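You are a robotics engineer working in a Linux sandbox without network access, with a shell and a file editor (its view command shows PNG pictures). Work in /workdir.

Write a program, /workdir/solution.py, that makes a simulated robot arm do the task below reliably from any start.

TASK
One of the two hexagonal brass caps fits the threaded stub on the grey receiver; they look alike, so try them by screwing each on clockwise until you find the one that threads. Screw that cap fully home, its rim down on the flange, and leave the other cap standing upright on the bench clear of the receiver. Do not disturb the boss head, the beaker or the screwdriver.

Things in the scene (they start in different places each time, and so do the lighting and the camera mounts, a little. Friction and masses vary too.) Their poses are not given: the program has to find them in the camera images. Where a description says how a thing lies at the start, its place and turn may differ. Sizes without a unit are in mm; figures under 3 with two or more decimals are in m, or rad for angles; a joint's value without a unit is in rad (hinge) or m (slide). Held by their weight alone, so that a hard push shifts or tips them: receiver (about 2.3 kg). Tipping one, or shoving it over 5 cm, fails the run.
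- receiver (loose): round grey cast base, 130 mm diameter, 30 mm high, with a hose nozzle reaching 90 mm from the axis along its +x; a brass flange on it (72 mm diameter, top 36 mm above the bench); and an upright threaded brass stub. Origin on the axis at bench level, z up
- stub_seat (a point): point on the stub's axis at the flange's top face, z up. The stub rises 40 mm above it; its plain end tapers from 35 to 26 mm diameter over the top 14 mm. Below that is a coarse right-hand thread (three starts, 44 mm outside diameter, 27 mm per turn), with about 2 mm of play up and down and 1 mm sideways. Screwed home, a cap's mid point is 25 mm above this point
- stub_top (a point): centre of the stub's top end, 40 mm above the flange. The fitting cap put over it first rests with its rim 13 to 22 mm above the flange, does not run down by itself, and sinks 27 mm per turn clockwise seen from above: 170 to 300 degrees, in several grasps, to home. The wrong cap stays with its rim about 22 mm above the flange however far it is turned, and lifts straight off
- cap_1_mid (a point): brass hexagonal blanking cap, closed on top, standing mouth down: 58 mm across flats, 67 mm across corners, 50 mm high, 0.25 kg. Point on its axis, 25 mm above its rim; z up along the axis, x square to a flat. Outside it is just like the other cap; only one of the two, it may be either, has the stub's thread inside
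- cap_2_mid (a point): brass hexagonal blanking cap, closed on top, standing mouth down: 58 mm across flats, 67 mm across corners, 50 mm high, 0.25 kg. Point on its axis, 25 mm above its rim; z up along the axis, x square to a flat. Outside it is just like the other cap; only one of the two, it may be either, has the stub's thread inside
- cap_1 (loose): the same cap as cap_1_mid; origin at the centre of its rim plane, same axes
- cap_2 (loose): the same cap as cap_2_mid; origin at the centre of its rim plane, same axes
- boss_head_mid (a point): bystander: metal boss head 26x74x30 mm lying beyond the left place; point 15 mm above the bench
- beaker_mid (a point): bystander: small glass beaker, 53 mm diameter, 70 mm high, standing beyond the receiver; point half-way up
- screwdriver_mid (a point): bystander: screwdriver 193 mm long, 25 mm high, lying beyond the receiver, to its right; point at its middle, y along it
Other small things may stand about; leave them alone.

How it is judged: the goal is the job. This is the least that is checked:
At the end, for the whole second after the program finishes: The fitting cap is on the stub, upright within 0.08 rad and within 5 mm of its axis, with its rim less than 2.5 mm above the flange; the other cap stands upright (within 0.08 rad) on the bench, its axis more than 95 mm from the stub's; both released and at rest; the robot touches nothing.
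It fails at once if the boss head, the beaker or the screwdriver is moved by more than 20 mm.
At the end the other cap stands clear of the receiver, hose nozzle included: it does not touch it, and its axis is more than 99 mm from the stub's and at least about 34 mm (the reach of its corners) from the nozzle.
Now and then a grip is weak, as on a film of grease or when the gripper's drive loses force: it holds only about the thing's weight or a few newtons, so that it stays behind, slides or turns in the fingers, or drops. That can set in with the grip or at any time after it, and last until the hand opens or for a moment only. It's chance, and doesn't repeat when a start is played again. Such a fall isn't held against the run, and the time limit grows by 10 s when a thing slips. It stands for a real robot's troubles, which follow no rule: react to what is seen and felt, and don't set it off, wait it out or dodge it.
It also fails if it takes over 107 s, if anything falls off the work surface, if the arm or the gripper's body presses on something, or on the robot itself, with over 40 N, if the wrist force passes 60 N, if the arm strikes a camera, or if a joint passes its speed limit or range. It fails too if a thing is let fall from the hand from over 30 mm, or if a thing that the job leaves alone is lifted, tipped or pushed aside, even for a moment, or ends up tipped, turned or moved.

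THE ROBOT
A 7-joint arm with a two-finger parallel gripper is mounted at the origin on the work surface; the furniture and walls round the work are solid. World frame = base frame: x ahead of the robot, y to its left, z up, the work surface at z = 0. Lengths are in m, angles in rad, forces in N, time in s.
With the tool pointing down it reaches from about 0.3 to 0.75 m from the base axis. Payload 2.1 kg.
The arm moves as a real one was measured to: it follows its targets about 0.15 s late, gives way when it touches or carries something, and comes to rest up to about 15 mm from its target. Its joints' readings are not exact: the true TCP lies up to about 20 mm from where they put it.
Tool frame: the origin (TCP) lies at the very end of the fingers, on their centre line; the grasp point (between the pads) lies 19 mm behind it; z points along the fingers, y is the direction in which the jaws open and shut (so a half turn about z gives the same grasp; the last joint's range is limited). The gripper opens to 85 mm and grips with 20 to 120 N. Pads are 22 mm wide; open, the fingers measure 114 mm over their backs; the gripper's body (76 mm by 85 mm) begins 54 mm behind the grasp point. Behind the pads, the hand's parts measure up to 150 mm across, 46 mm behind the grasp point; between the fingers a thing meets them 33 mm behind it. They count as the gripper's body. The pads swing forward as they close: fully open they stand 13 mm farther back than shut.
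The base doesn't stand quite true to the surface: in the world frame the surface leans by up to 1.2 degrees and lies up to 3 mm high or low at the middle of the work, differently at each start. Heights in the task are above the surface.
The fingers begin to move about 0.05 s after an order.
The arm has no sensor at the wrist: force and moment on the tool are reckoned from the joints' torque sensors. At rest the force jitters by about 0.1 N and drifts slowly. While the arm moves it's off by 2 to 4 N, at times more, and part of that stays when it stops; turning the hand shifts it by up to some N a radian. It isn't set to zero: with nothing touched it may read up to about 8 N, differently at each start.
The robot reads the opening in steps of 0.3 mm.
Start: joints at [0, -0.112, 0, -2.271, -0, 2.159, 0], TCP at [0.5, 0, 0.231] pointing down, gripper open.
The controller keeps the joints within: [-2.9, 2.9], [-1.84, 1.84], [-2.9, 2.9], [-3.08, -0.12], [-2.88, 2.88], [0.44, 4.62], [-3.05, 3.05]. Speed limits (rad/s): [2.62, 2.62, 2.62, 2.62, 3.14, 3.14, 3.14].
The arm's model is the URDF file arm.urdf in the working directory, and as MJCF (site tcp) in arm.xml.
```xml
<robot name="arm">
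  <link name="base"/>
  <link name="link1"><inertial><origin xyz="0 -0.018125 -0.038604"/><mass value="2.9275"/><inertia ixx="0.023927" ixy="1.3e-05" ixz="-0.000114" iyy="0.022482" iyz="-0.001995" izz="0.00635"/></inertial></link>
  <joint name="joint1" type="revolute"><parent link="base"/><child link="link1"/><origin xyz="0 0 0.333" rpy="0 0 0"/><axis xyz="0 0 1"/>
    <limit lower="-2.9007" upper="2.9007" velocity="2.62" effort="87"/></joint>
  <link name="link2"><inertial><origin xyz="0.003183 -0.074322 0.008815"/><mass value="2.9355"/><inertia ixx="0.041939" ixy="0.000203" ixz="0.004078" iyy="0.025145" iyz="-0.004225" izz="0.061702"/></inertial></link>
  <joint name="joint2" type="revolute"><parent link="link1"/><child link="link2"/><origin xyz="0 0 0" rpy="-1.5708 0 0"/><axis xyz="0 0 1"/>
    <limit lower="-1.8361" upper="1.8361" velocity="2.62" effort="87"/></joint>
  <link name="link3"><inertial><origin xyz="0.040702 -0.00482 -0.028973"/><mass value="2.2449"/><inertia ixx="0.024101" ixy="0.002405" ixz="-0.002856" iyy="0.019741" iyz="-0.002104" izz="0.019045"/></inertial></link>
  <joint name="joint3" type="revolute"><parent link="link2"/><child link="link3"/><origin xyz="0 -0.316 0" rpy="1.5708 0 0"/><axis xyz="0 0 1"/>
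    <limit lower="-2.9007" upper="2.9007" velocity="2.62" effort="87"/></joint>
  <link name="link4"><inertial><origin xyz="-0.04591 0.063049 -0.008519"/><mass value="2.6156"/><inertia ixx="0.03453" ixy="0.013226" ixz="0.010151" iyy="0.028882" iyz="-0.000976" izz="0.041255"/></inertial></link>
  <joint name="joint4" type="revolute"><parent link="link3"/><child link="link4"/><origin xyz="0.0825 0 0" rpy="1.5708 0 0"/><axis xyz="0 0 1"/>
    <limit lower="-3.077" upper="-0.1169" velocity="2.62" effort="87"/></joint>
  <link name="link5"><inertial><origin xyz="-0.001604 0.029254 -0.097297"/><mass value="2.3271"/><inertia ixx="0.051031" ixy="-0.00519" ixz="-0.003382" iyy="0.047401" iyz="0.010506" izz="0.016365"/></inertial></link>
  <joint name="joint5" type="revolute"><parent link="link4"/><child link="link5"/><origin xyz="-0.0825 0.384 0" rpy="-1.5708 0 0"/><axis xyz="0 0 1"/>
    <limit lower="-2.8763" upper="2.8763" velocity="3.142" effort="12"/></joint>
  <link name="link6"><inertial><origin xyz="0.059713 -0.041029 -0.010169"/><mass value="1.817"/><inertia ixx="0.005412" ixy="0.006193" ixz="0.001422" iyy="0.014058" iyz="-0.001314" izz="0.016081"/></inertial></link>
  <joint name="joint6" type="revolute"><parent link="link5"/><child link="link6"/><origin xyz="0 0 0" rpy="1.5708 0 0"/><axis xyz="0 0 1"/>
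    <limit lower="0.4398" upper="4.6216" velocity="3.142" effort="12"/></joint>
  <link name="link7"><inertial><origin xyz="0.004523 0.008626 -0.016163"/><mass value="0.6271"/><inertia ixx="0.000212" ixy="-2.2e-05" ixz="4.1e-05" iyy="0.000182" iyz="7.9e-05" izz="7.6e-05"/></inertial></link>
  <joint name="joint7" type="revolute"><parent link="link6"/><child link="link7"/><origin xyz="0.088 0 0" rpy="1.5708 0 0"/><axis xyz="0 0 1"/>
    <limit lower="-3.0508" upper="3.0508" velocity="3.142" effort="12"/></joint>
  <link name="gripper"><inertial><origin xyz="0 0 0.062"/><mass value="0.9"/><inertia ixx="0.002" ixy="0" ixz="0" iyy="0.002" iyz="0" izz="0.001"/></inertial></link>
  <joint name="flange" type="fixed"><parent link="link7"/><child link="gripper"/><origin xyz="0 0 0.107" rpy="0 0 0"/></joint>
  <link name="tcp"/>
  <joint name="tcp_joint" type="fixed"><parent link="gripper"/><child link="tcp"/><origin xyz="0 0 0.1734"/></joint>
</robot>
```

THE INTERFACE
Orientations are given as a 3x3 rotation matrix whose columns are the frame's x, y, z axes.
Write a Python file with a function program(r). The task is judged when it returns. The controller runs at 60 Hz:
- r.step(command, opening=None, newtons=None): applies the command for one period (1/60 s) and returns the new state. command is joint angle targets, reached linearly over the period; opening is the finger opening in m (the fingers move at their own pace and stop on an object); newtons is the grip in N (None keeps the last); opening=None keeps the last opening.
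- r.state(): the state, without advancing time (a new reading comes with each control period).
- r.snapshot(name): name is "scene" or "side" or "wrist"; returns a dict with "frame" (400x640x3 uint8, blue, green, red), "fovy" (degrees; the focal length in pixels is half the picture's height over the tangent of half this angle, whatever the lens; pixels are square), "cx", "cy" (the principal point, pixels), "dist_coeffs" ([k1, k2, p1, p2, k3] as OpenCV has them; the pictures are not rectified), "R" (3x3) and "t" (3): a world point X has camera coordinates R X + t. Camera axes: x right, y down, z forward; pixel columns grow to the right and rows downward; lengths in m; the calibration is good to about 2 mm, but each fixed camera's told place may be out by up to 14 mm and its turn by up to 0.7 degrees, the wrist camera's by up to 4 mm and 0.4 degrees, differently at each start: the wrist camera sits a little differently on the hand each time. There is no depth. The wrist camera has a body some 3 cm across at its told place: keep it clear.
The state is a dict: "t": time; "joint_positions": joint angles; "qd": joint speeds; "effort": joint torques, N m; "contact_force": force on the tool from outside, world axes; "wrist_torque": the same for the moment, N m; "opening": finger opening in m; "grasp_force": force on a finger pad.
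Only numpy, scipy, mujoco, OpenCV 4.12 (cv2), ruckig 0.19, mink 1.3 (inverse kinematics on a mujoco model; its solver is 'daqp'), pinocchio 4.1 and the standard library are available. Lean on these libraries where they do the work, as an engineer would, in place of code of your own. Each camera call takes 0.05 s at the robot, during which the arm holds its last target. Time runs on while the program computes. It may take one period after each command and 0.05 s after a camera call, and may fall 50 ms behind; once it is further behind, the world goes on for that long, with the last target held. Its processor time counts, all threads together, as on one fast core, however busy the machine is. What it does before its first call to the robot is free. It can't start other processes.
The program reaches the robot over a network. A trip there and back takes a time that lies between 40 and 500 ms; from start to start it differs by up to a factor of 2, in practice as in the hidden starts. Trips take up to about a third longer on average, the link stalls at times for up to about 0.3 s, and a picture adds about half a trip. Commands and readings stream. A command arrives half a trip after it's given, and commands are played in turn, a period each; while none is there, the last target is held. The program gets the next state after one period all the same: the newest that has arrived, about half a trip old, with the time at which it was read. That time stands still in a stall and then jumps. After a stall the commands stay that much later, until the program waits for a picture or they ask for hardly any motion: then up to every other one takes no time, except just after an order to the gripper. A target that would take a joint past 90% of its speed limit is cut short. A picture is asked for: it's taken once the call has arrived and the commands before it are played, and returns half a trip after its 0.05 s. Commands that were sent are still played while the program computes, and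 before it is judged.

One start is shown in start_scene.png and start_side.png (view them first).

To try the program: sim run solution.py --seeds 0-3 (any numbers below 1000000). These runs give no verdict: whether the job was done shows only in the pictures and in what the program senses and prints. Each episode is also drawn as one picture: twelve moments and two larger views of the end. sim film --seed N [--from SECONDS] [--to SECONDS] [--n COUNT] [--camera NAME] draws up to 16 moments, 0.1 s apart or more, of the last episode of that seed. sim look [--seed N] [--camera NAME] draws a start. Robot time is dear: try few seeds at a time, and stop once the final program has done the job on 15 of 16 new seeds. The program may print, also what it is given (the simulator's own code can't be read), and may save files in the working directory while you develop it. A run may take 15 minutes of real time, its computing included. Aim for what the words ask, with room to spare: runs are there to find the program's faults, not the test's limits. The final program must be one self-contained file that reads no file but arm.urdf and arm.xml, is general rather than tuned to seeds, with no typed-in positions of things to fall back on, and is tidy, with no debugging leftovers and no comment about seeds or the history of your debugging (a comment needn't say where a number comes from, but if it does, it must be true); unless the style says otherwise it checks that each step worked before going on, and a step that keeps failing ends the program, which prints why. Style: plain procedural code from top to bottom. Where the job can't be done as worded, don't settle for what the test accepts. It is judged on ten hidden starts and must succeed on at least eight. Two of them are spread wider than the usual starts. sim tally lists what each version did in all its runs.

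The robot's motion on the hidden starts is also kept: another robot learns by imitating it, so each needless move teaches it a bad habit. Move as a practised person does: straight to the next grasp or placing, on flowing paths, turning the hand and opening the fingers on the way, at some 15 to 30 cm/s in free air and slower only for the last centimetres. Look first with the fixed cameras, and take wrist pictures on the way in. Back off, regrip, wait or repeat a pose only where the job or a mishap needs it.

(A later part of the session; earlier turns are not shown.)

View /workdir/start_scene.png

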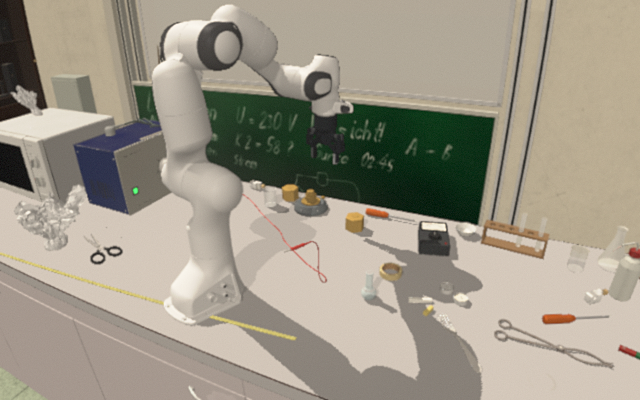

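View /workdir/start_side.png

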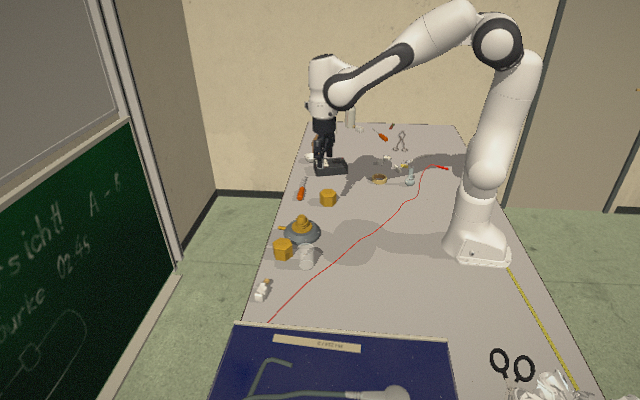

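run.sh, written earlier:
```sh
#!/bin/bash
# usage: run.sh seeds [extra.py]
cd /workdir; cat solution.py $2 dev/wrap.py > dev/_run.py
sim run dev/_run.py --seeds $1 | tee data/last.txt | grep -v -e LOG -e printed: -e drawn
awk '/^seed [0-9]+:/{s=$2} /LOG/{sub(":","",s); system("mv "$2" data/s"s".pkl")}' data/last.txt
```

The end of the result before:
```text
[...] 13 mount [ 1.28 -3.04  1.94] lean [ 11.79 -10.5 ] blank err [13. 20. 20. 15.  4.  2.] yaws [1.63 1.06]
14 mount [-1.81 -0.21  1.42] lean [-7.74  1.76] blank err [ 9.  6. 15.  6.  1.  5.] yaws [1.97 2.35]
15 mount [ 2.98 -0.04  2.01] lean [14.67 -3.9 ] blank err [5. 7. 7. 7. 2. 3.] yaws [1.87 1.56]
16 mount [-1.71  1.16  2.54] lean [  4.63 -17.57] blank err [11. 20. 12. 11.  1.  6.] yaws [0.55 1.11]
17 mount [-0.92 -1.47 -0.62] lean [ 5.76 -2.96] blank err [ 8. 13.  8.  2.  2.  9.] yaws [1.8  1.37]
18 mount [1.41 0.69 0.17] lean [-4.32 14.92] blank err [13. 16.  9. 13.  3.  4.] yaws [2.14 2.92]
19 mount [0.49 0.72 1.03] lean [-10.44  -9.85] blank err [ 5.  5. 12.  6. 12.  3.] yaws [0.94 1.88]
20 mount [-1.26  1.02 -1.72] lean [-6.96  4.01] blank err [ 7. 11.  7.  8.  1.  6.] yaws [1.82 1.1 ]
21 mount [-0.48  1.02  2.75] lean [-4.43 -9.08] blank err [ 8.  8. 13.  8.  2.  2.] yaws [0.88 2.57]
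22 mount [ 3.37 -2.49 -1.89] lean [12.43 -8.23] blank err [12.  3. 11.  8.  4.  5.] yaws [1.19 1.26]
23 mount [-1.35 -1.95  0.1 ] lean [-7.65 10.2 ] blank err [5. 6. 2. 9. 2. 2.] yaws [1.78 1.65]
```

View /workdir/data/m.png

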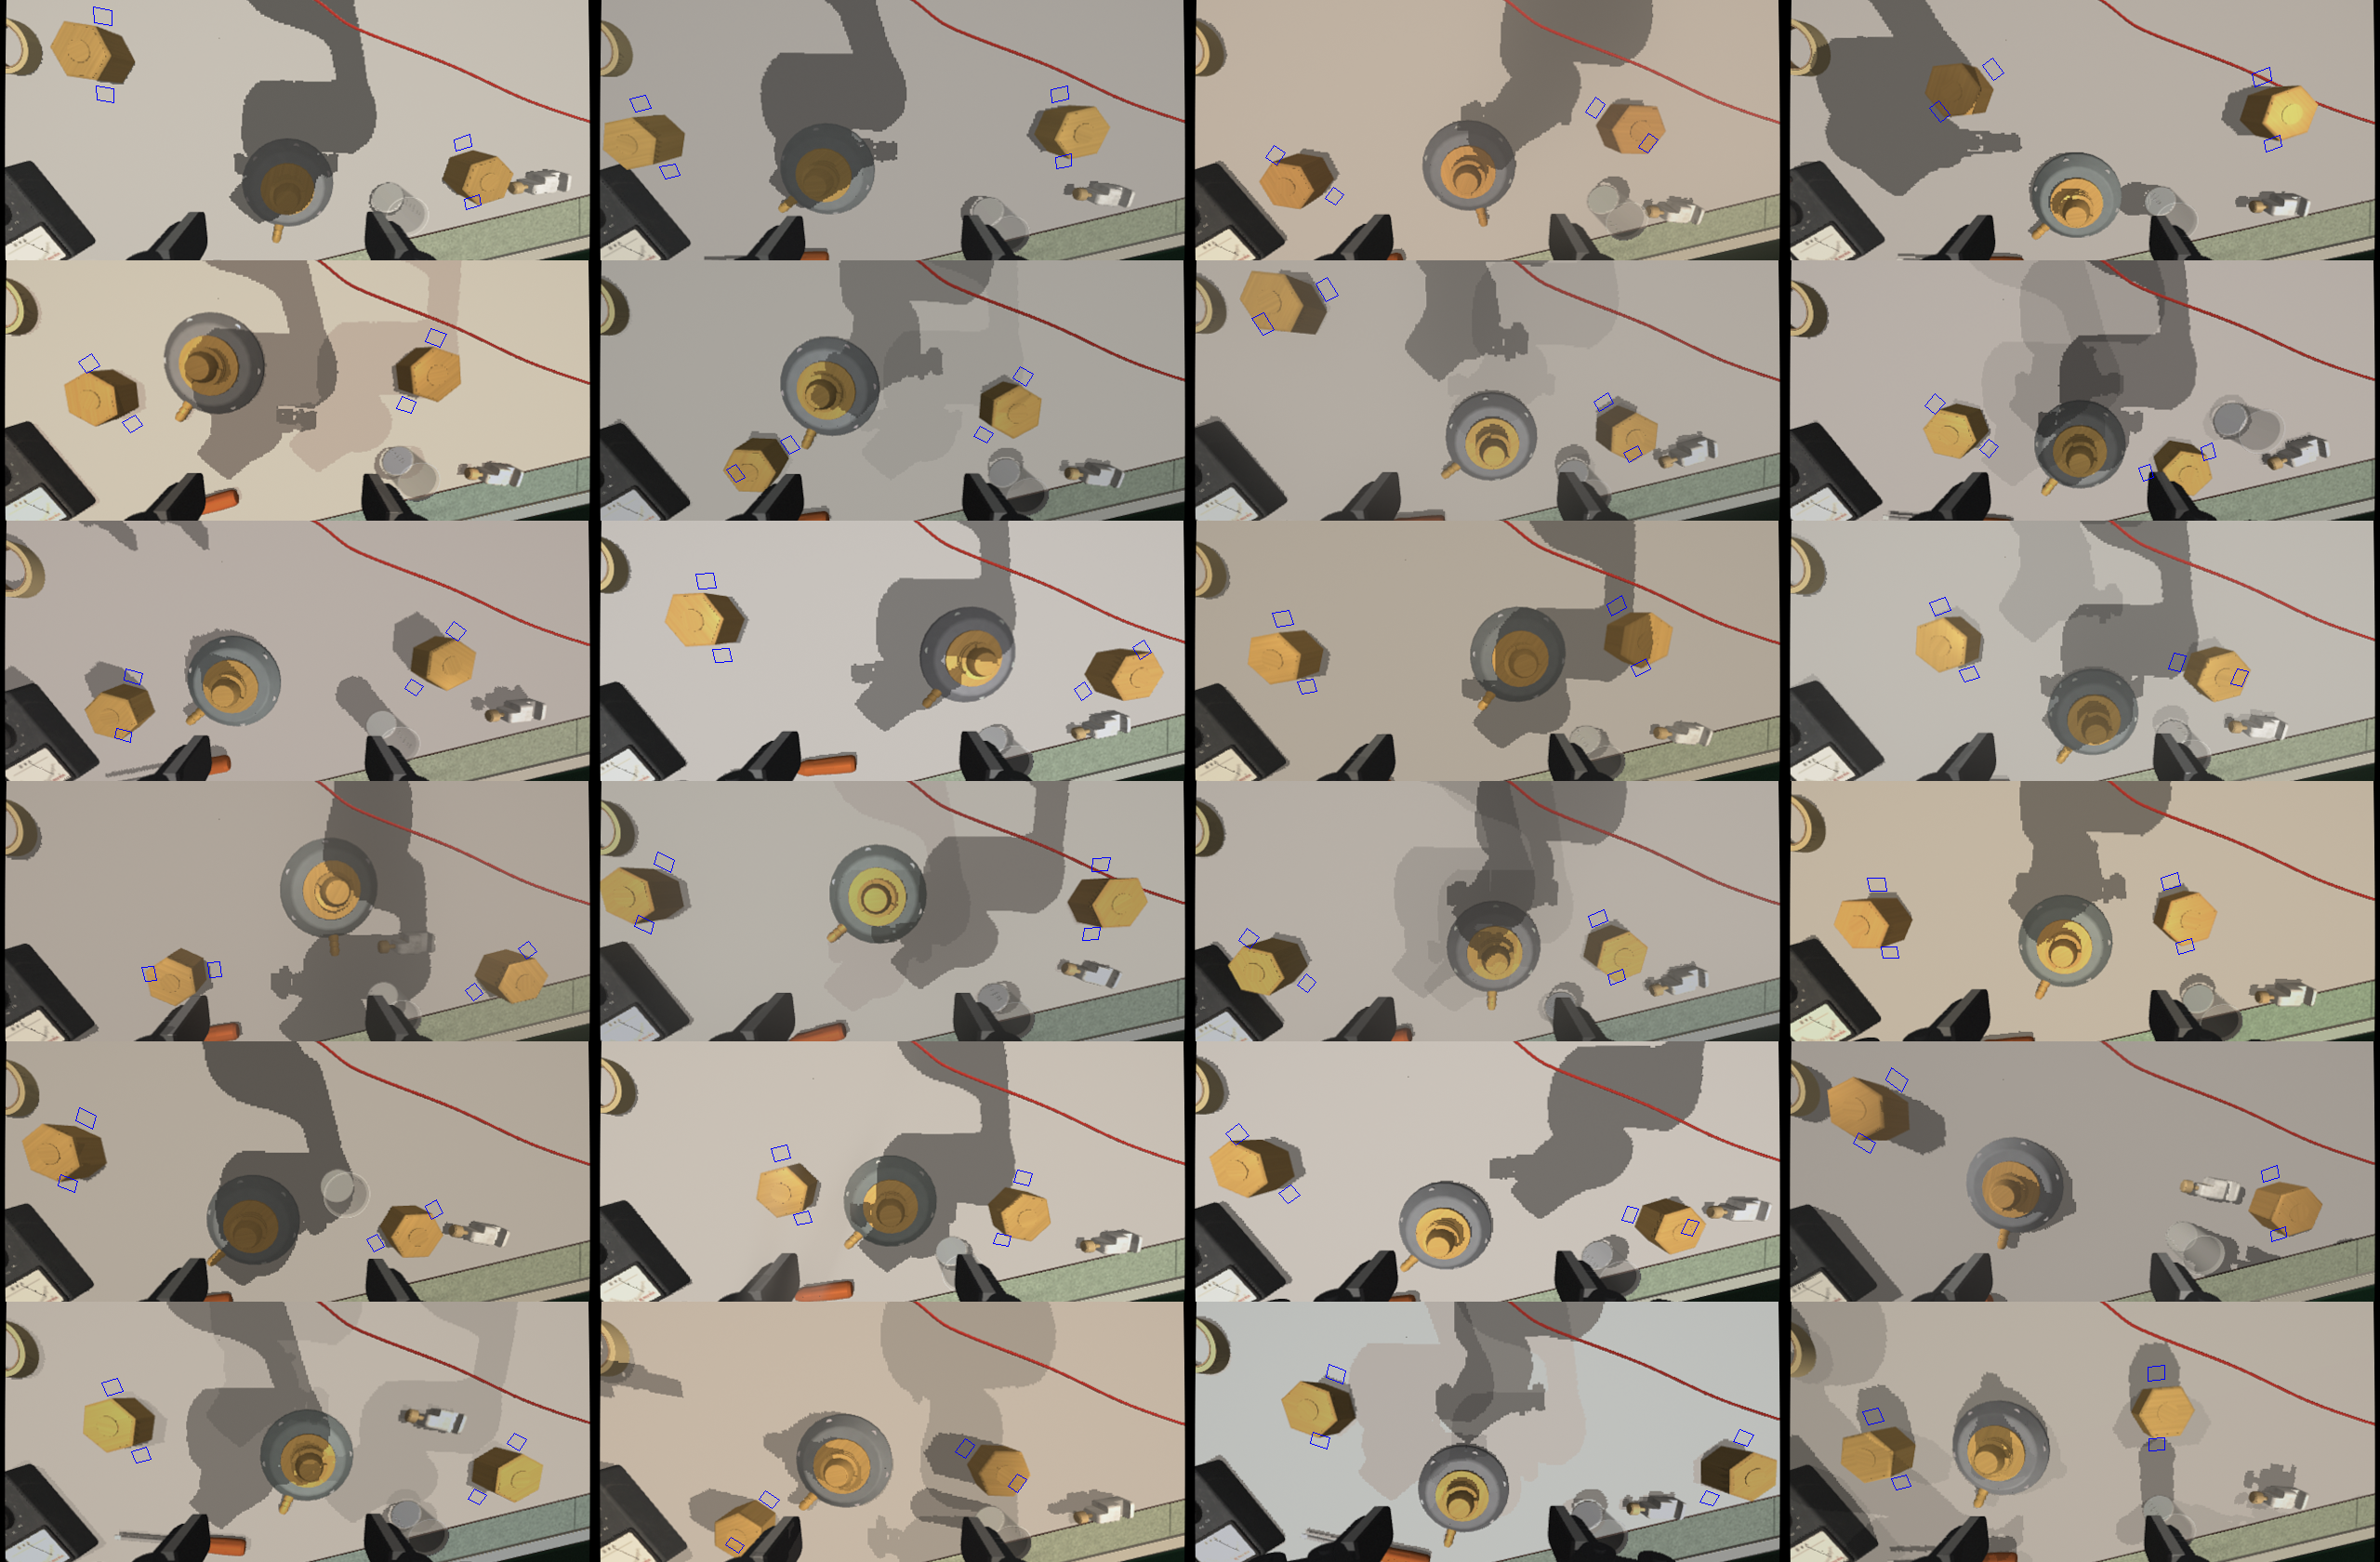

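```bash
cd /workdir; cat > dev/drop2.py <<'E'


# ---- fault injection: the grip lets go mid-thread, and the wrong cap slides out on its way back
import time as _t, sys as _s
_rng = np.random.default_rng(_t.time_ns())
_D = dict(at=_rng.uniform(0.02, 0.07), left=0, scene=None, done=set())
_survey, _step0 = survey, step
def survey(a):
    _D['scene'] = _survey(a); return _D['scene']
def step(arm, goal):
    f, names = _s._getframe(1), []
    while f: names.append(f.f_code.co_name); f = f.f_back
    sc = _D['scene']
    for key, hit in (('back', 'put_away' in names and arm.holding and apart(goal, sc.base) > _D['at']), ('thread', 'screw' in names and height(sc, measured(arm)) < 0.046)):
        if hit and not _D['done']:
            _D['done'].add(key); _D['left'] = 14; print('INJECT', key, '%.0f mm' % (1e3 * _D['at']), arm.state['t'])
    keep = arm.opening
    if _D['left']:
        _D['left'] -= 1; arm.opening = 0.0595
    _step0(arm, goal); arm.opening = keep
E
time dev/run.sh 2-4 dev/drop2.py | grep -v -e survey -e 'gap -4[0-9]'
```

```text
seed 2: ran (18.15 s, 0.17 s of it while the program computed)
  peaks (forces smoothed over 0.04 s; joint_speed as a share of its limit): {'wrist_N': 14.01, 'joint_speed': 0.53}
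    locate C [ 0.7577 -1.3112  1.1614] h 1.2 gap -34.8 off 208.4 share 1.00 [-0.4054 -1.3724] 2.5083
    grasp [-0.2671 -0.     14.5999] 0.057330000000000006 3.75
    line_up [-0.2671 -0.     14.5999] [-0.4867  0.1061 14.7938 -2.6369] [-3.473  -0.2176  1.8621] share 0.98 6.375
    rest 20.7 [0.9279 0.2261 9.6588] 7.725
    INJECT thread 60 mm 9.95
    screw regrip gap 3.5 turned 232 10.5917
    locate C [ 0.1085 -0.0675  1.2939] h 40.7 gap 4.7 off 1.4 share 0.91 [0.002  0.4324] 12.15
    The cap is not home: taking a fresh grip.
    grasp [-0.9027 -0.     14.1024] 0.057330000000000006 13.5
    screw down gap 0.7 turned 74 15.1667
    locate C [-0.8076 -0.2031 -0.6995] h 36.0 gap 0.0 off 1.9 share 0.98 [-0.0774 -0.0729] 16.7167
    The fitting cap is home: its rim is seen 0.0 mm above the flange.
seed 3: ran (39.8 s, 2.13 s of it while the program computed)
  peaks (forces smoothed over 0.04 s; joint_speed as a share of its limit): {'wrist_N': 15.2, 'joint_speed': 0.52}
    locate C [-2.2914  1.7603  0.7384] h 0.8 gap -35.2 off 261.7 share 1.00 [ 1.8754 -1.5447] 2.7833
    grasp [-0.5745 -0.     14.238 ] 0.057057000000000004 4.0583
    line_up [-0.5745 -0.     14.238 ] [-0.5124  0.3625 13.9101 -2.9038] [-1.867   1.2783  0.1936] share 0.99 6.325
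    rest 21.0 [-0.4808 -0.3246 15.9245] 7.9333
    screw wrong gap 20.9 turned 135 9.7583
    This cap does not thread: putting it back.
    INJECT back 65 mm 10.6417
    down [  4.1315 -85.1005 102.5077] [  5.1015 -62.1078   5.2128] 11.3417
    locate C [-156.9808  -31.5915 -101.2422] h 5.3 gap -30.7 off 219.3 share 0.71 [4.4768 1.0816] 12.2667
    locate C [-156.9818  -31.593  -101.2401] h 5.3 gap -30.7 off 219.3 share 0.71 [4.4822 1.0803] 12.2667
    locate L [-135.9054  -28.9364  -76.0763] h 30.0 gap -6.0 off 205.6 share 0.50 [0.4706 0.2023] 12.2667
    locate L [-135.972   -28.9539  -76.0835] h 30.0 gap -6.0 off 205.7 share 0.51 [0.4636 0.2101] 12.2667
    locate C [   5.8616 -175.5987  -83.0777] h 20.0 gap -16.0 off 4.8 share 1.00 [ 0.0048 -0.4705] 14.5417
    locate C [   5.8918 -175.575   -83.1248] h 19.9 gap -16.1 off 4.8 share 1.00 [ 0.0081 -0.4578] 14.5417
    locate C [-156.6442  -29.4217 -109.4365] h -2.9 gap -38.9 off 220.4 share 0.92 [0.4185 0.8941] 14.5417
    locate C [ 1.734  -1.2568  7.6353] h 4.7 gap -31.3 off 218.3 share 0.64 [1.0252 2.7912] 16.7333
    locate C [ 1.7203 -1.2752  7.6623] h 4.7 gap -31.3 off 218.3 share 0.64 [1.0117 2.8242] 16.7333
    locate L [-2.7134 -0.2757 15.5215] h 12.6 gap -23.4 off 222.3 share 0.45 [0.1672 0.9475] 16.7333
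    locate L [ 4.4333  0.3635 -0.203 ] h -3.2 gap -39.2 off 217.4 share 0.54 [-0.0581  0.0677] 16.7333
    locate L [ 1.8054 -4.8234 15.3516] h 12.4 gap -23.6 off 215.9 share 0.37 [-1.2059  0.2588] 16.7333
    locate L [-1.8793 -5.4235 28.3176] h 25.4 gap -10.6 off 218.3 share 0.42 [0.1329 0.2936] 16.7333
    locate C [ 1.6407 -1.3092  7.7262] h 4.7 gap -31.3 off 218.3 share 0.66 [1.0641 2.6942] 17.225
    locate C [ 1.6291 -1.3161  7.7416] h 4.8 gap -31.2 off 218.3 share 0.66 [1.0826 2.7762] 17.225
    locate L [-2.7408 -0.168  15.1939] h 12.3 gap -23.7 off 222.4 share 0.49 [0.0075 1.2262] 17.225
    locate L [4.3155 0.1524 0.0845] h -3.0 gap -39.0 off 217.3 share 0.53 [-0.1867  0.1806] 17.225
    locate L [ 1.5629 -4.886  15.5275] h 12.6 gap -23.4 off 216.0 share 0.39 [-1.2225  0.3018] 17.225
    locate L [-2.1153 -5.6078 28.4031] h 25.5 gap -10.5 off 218.4 share 0.43 [0.0869 0.3875] 17.225
    locate C [ 0.0353 -0.0624  0.0658] h -2.9 gap -38.9 off 220.4 share 0.93 [0.3306 0.9984] 19.5
    locate C [ 1.6712 -1.2235  7.6326] h 4.7 gap -31.3 off 218.3 share 0.66 [0.9049 2.9578] 21.4417
    locate C [ 1.6689 -1.2283  7.6373] h 4.7 gap -31.3 off 218.3 share 0.66 [0.9053 2.9639] 21.4417
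    locate L [-2.7171 -0.1727 15.2404] h 12.4 gap -23.6 off 222.3 share 0.45 [0.2528 0.869 ] 21.4417
    locate L [ 4.3212  0.3957 -0.2674] h -3.2 gap -39.2 off 217.4 share 0.53 [-0.1375  0.0597] 21.4417
    locate L [ 1.8215 -4.8029 15.5687] h 12.7 gap -23.3 off 215.8 share 0.38 [-1.1327  0.2959] 21.4417
    locate L [-1.7846 -5.2599 28.2585] h 25.4 gap -10.6 off 218.3 share 0.43 [0.1067 0.3217] 21.4417
    locate C [ 1.649  -1.1923  7.528 ] h 4.6 gap -31.4 off 218.3 share 0.66 [1.0747 2.7025] 21.8333
    locate C [ 1.6534 -1.1849  7.519 ] h 4.6 gap -31.4 off 218.3 share 0.66 [1.0794 2.6907] 21.8333
    locate L [-2.9064 -0.252  15.517 ] h 12.7 gap -23.3 off 222.4 share 0.46 [-0.0318  1.2853] 21.8333
    locate L [ 4.2874  0.2513 -0.1669] h -3.1 gap -39.1 off 217.3 share 0.51 [-0.1976  0.1645] 21.8333
    locate L [ 1.5625 -4.7813 15.313 ] h 12.4 gap -23.6 off 216.0 share 0.39 [-1.1679  0.1989] 21.8333
    locate L [-2.048  -5.4864 28.1882] h 25.4 gap -10.6 off 218.3 share 0.41 [0.0672 0.2963] 21.8333
    locate C [ 0.1026 -0.0741  0.2268] h -2.7 gap -38.7 off 220.2 share 0.91 [0.2999 0.9859] 24.1167
    locate C [ 1.4584 -1.3063  7.5536] h 4.9 gap -31.1 off 218.3 share 0.65 [0.8851 2.9275] 26.0333
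    locate C [ 1.4699 -1.2953  7.5329] h 4.8 gap -31.2 off 218.3 share 0.66 [0.8984 2.8872] 26.0333
    locate L [-2.869  -0.2154 15.1945] h 12.6 gap -23.4 off 222.3 share 0.45 [0.2278 0.9513] 26.0333
    locate L [ 4.1239  0.4672 -0.5418] h -3.3 gap -39.3 off 217.5 share 0.53 [-0.1354  0.1652] 26.0333
    locate L [ 1.3013 -4.7769 15.0658] h 12.4 gap -23.6 off 216.1 share 0.37 [-1.1439  0.3204] 26.0333
    locate L [-2.1316 -5.8922 28.1053] h 25.5 gap -10.5 off 218.0 share 0.46 [0.0282 0.3398] 26.0333
    locate C [ 1.6191 -0.9933  7.2255] h 4.5 gap -31.5 off 218.4 share 0.64 [1.0346 2.6622] 26.475
    locate C [ 1.6085 -1.0049  7.2468] h 4.6 gap -31.4 off 218.4 share 0.64 [1.0211 2.6869] 26.475
    locate L [-2.9901 -0.174  15.3681] h 12.8 gap -23.2 off 222.4 share 0.46 [0.1354 1.0704] 26.475
    locate L [ 4.2586  0.6017 -0.5648] h -3.3 gap -39.3 off 217.5 share 0.54 [-0.1447  0.1161] 26.475
    locate L [ 1.4646 -4.7543 15.3172] h 12.6 gap -23.4 off 216.0 share 0.37 [-1.183   0.2918] 26.475
    locate L [-2.1715 -5.651  27.9837] h 25.4 gap -10.6 off 218.2 share 0.41 [0.1442 0.1803] 26.475
    locate C [ 0.0352 -0.0098  0.0642] h -2.6 gap -38.6 off 220.2 share 0.91 [0.3105 0.9788] 28.7667
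    locate C [ 1.6083 -1.03    7.2457] h 4.6 gap -31.4 off 218.3 share 0.64 [1.0347 2.5901] 30.6833
    locate C [ 1.5965 -1.0476  7.2687] h 4.6 gap -31.4 off 218.3 share 0.64 [1.0227 2.6134] 30.6833
    locate L [-3.1567 -0.3681 15.7911] h 13.3 gap -22.7 off 222.3 share 0.45 [-0.0542  1.3534] 30.6833
    locate L [ 4.1902  0.5454 -0.4963] h -3.2 gap -39.2 off 217.4 share 0.52 [-0.1795  0.1183] 30.6833
    locate L [ 1.6255 -4.7156 15.1649] h 12.5 gap -23.5 off 215.9 share 0.38 [-1.1895  0.2509] 30.6833
    locate L [-2.0383 -5.4827 28.0363] h 25.5 gap -10.5 off 218.2 share 0.43 [0.0808 0.4397] 30.6833
    locate C [ 1.5422 -1.112   7.2129] h 4.6 gap -31.4 off 218.3 share 0.66 [1.07   2.7505] 31.1417
    locate C [ 1.5374 -1.1149  7.2225] h 4.6 gap -31.4 off 218.3 share 0.66 [1.0649 2.7619] 31.1417
    locate L [-2.8135 -0.0045 14.5629] h 12.0 gap -24.0 off 222.3 share 0.46 [0.1566 0.9963] 31.1417
    locate L [ 4.211   0.5301 -0.6171] h -3.3 gap -39.3 off 217.4 share 0.53 [-0.1661  0.1145] 31.1417
    locate L [ 1.2387 -4.7505 14.9811] h 12.4 gap -23.6 off 216.1 share 0.38 [-1.1327  0.2624] 31.1417
    locate L [-2.1129 -5.4468 27.9178] h 25.4 gap -10.6 off 218.3 share 0.43 [0.1107 0.2694] 31.1417
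    locate C [-0.0353  0.063  -0.2053] h -2.8 gap -38.8 off 220.3 share 0.91 [0.2959 0.9854] 33.4083
    locate C [ 1.5783 -1.1892  7.5381] h 4.7 gap -31.3 off 218.3 share 0.64 [0.9671 2.7982] 35.3417
    locate C [ 1.5879 -1.1804  7.52  ] h 4.7 gap -31.3 off 218.3 share 0.64 [0.9764 2.7775] 35.3417
    locate L [-3.0479 -0.3978 15.8739] h 13.1 gap -22.9 off 222.3 share 0.45 [-0.0104  1.2903] 35.3417
    locate L [ 4.1846  0.4772 -0.2218] h -3.1 gap -39.1 off 217.5 share 0.51 [-0.2741  0.061 ] 35.3417
    locate L [ 1.6875 -4.688  14.9394] h 12.1 gap -23.9 off 215.9 share 0.38 [-1.2874  0.2054] 35.3417
    locate L [-1.9745 -5.5767 28.2164] h 25.5 gap -10.5 off 218.1 share 0.43 [0.0488 0.3242] 35.3417
    locate C [ 1.5606 -1.1906  7.4354] h 4.6 gap -31.4 off 218.3 share 0.64 [0.9972 2.761 ] 35.775
    locate C [ 1.5529 -1.1962  7.4494] h 4.6 gap -31.4 off 218.3 share 0.64 [0.9915 2.7828] 35.775
    locate L [-2.9825 -0.236  15.3478] h 12.6 gap -23.4 off 222.4 share 0.45 [-0.0648  1.3942] 35.775
    locate L [ 4.1588  0.3123 -0.2457] h -3.1 gap -39.1 off 217.4 share 0.53 [-0.2405  0.1352] 35.775
    locate L [ 1.5725 -4.7606 15.208 ] h 12.4 gap -23.6 off 216.0 share 0.38 [-1.1353  0.2592] 35.775
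    locate L [-2.0075 -5.3393 28.0702] h 25.3 gap -10.7 off 218.3 share 0.42 [0.0111 0.3397] 35.775
    locate C [-0.4346  0.3941 -1.0751] h -3.9 gap -39.9 off 220.9 share 0.91 [0.3842 0.8763] 38.1917
    Stopped: a fallen cap could not be stood up.
seed 4: ran (52.38 s, 0.27 s of it while the program computed)
  peaks (forces smoothed over 0.04 s; joint_speed as a share of its limit): {'wrist_N': 20.71, 'joint_speed': 0.67}
    locate C [-1.0871  0.1275  1.3865] h 1.4 gap -34.6 off 153.7 share 1.00 [ 1.1994 -0.159 ] 2.525
    grasp [-1.0294  0.     13.9897] 0.057330000000000006 3.725
    down [ 0.8405  0.2141 52.3209] [ 0.6576 -0.2867 -8.6293] 4.5917
    locate C [  0.4289   0.2083 -52.3987] h 1.3 gap -34.7 off 154.5 share 1.00 [ 1.102  -0.1306] 6.025
    The cap is not home: taking a fresh grip.
    grasp [-0.9675  0.     14.2065] 0.057330000000000006 7.2333
    line_up [-0.9675  0.     14.2065] [-1.1475  0.1957 14.5872 -1.3367] [-1.5874  0.5629  1.1766] share 0.99 9.6417
    rest 21.4 [0.0103 0.0462 7.0464] 10.8583
    screw wrong gap 21.3 turned 127 12.575
    This cap does not thread: putting it back.
    INJECT back 50 mm 13.35
    down [ -2.8139 -11.8898  98.6725] [ -2.957  -12.2823  34.3037] 14.0167
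    locate C [  9.9488 113.8206 -94.9975] h 4.8 gap -31.2 off 253.2 share 0.85 [0.1827 0.3735] 17.0583
    locate C [-1.3694  0.9194 -0.8592] h 3.9 gap -32.1 off 253.8 share 1.00 [1.3622 0.4809] 19.2333
    mouth [0.3637 0.3684 0.3719 0.3763 0.3811]
    The cap has fallen over: turning it.
    grasp [-1.4353 -0.     13.6136] 0.057330000000000006 20.4583
    tip [ 0.38   -0.2     0.0054] 1.5707963267948966 [ 0.3818 -0.1982  0.0484] 0.056784 24.6417
    locate L [ 11.4701  17.0385 -28.4574] h 11.9 gap -24.1 off 293.9 share 0.43 [-0.9629  1.2738] 28.125
    locate L [ 16.6177  18.5836 -38.39  ] h 2.0 gap -34.0 off 291.1 share 1.00 [-2.6536  0.1047] 28.125
    locate L [ 0.063  -0.0311 -0.2349] h 1.8 gap -34.2 off 291.1 share 0.99 [-3.5927 -0.5217] 29.1333
    mouth [0.0196 0.0229 0.0267 0.0293 0.0318]
    The cap has fallen over: turning it.
    grasp [-0.0142  0.     14.1624] 0.06470100000000001 30.375
    tip [ 0.38   -0.2     0.0054] 1.5707963267948966 [ 0.3821 -0.1982  0.041 ] 0.063336 34.5417
    locate C [  1.5599  12.252  -33.6168] h -0.7 gap -36.7 off 301.3 share 1.00 [0.5891 0.1061] 38.275
    locate C [-0.2357  0.0486 -0.0488] h -0.8 gap -36.8 off 301.3 share 1.00 [1.1298 0.6993] 39.4
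    mouth [0.0108 0.0131 0.0203 0.0281 0.0359]
    locate C [-0.8329 -0.3386 -0.5639] h -1.7 gap -37.7 off 268.9 share 1.00 [0.4664 0.8929] 40.8167
    grasp [ 0.2125  0.     14.3275] 0.057057000000000004 42.05
    line_up [ 0.2125  0.     14.3275] [-0.3395 -0.1565 14.0621 -1.3912] [ 0.1387 -0.1077  0.0662] share 0.99 44.275
    rest 13.5 [-0.0188  0.4644  7.4659] 45.8417
    screw down gap -0.2 turned 206 49.3583
    locate C [-0.61   -0.4382  0.0926] h 35.9 gap -0.1 off 1.1 share 0.94 [-0.1888  0.0807] 50.9083
    The fitting cap is home: its rim is seen -0.1 mm above the flange.
3 run

real	3m29.829s
user	0m0.122s
sys	0m0.063s
```

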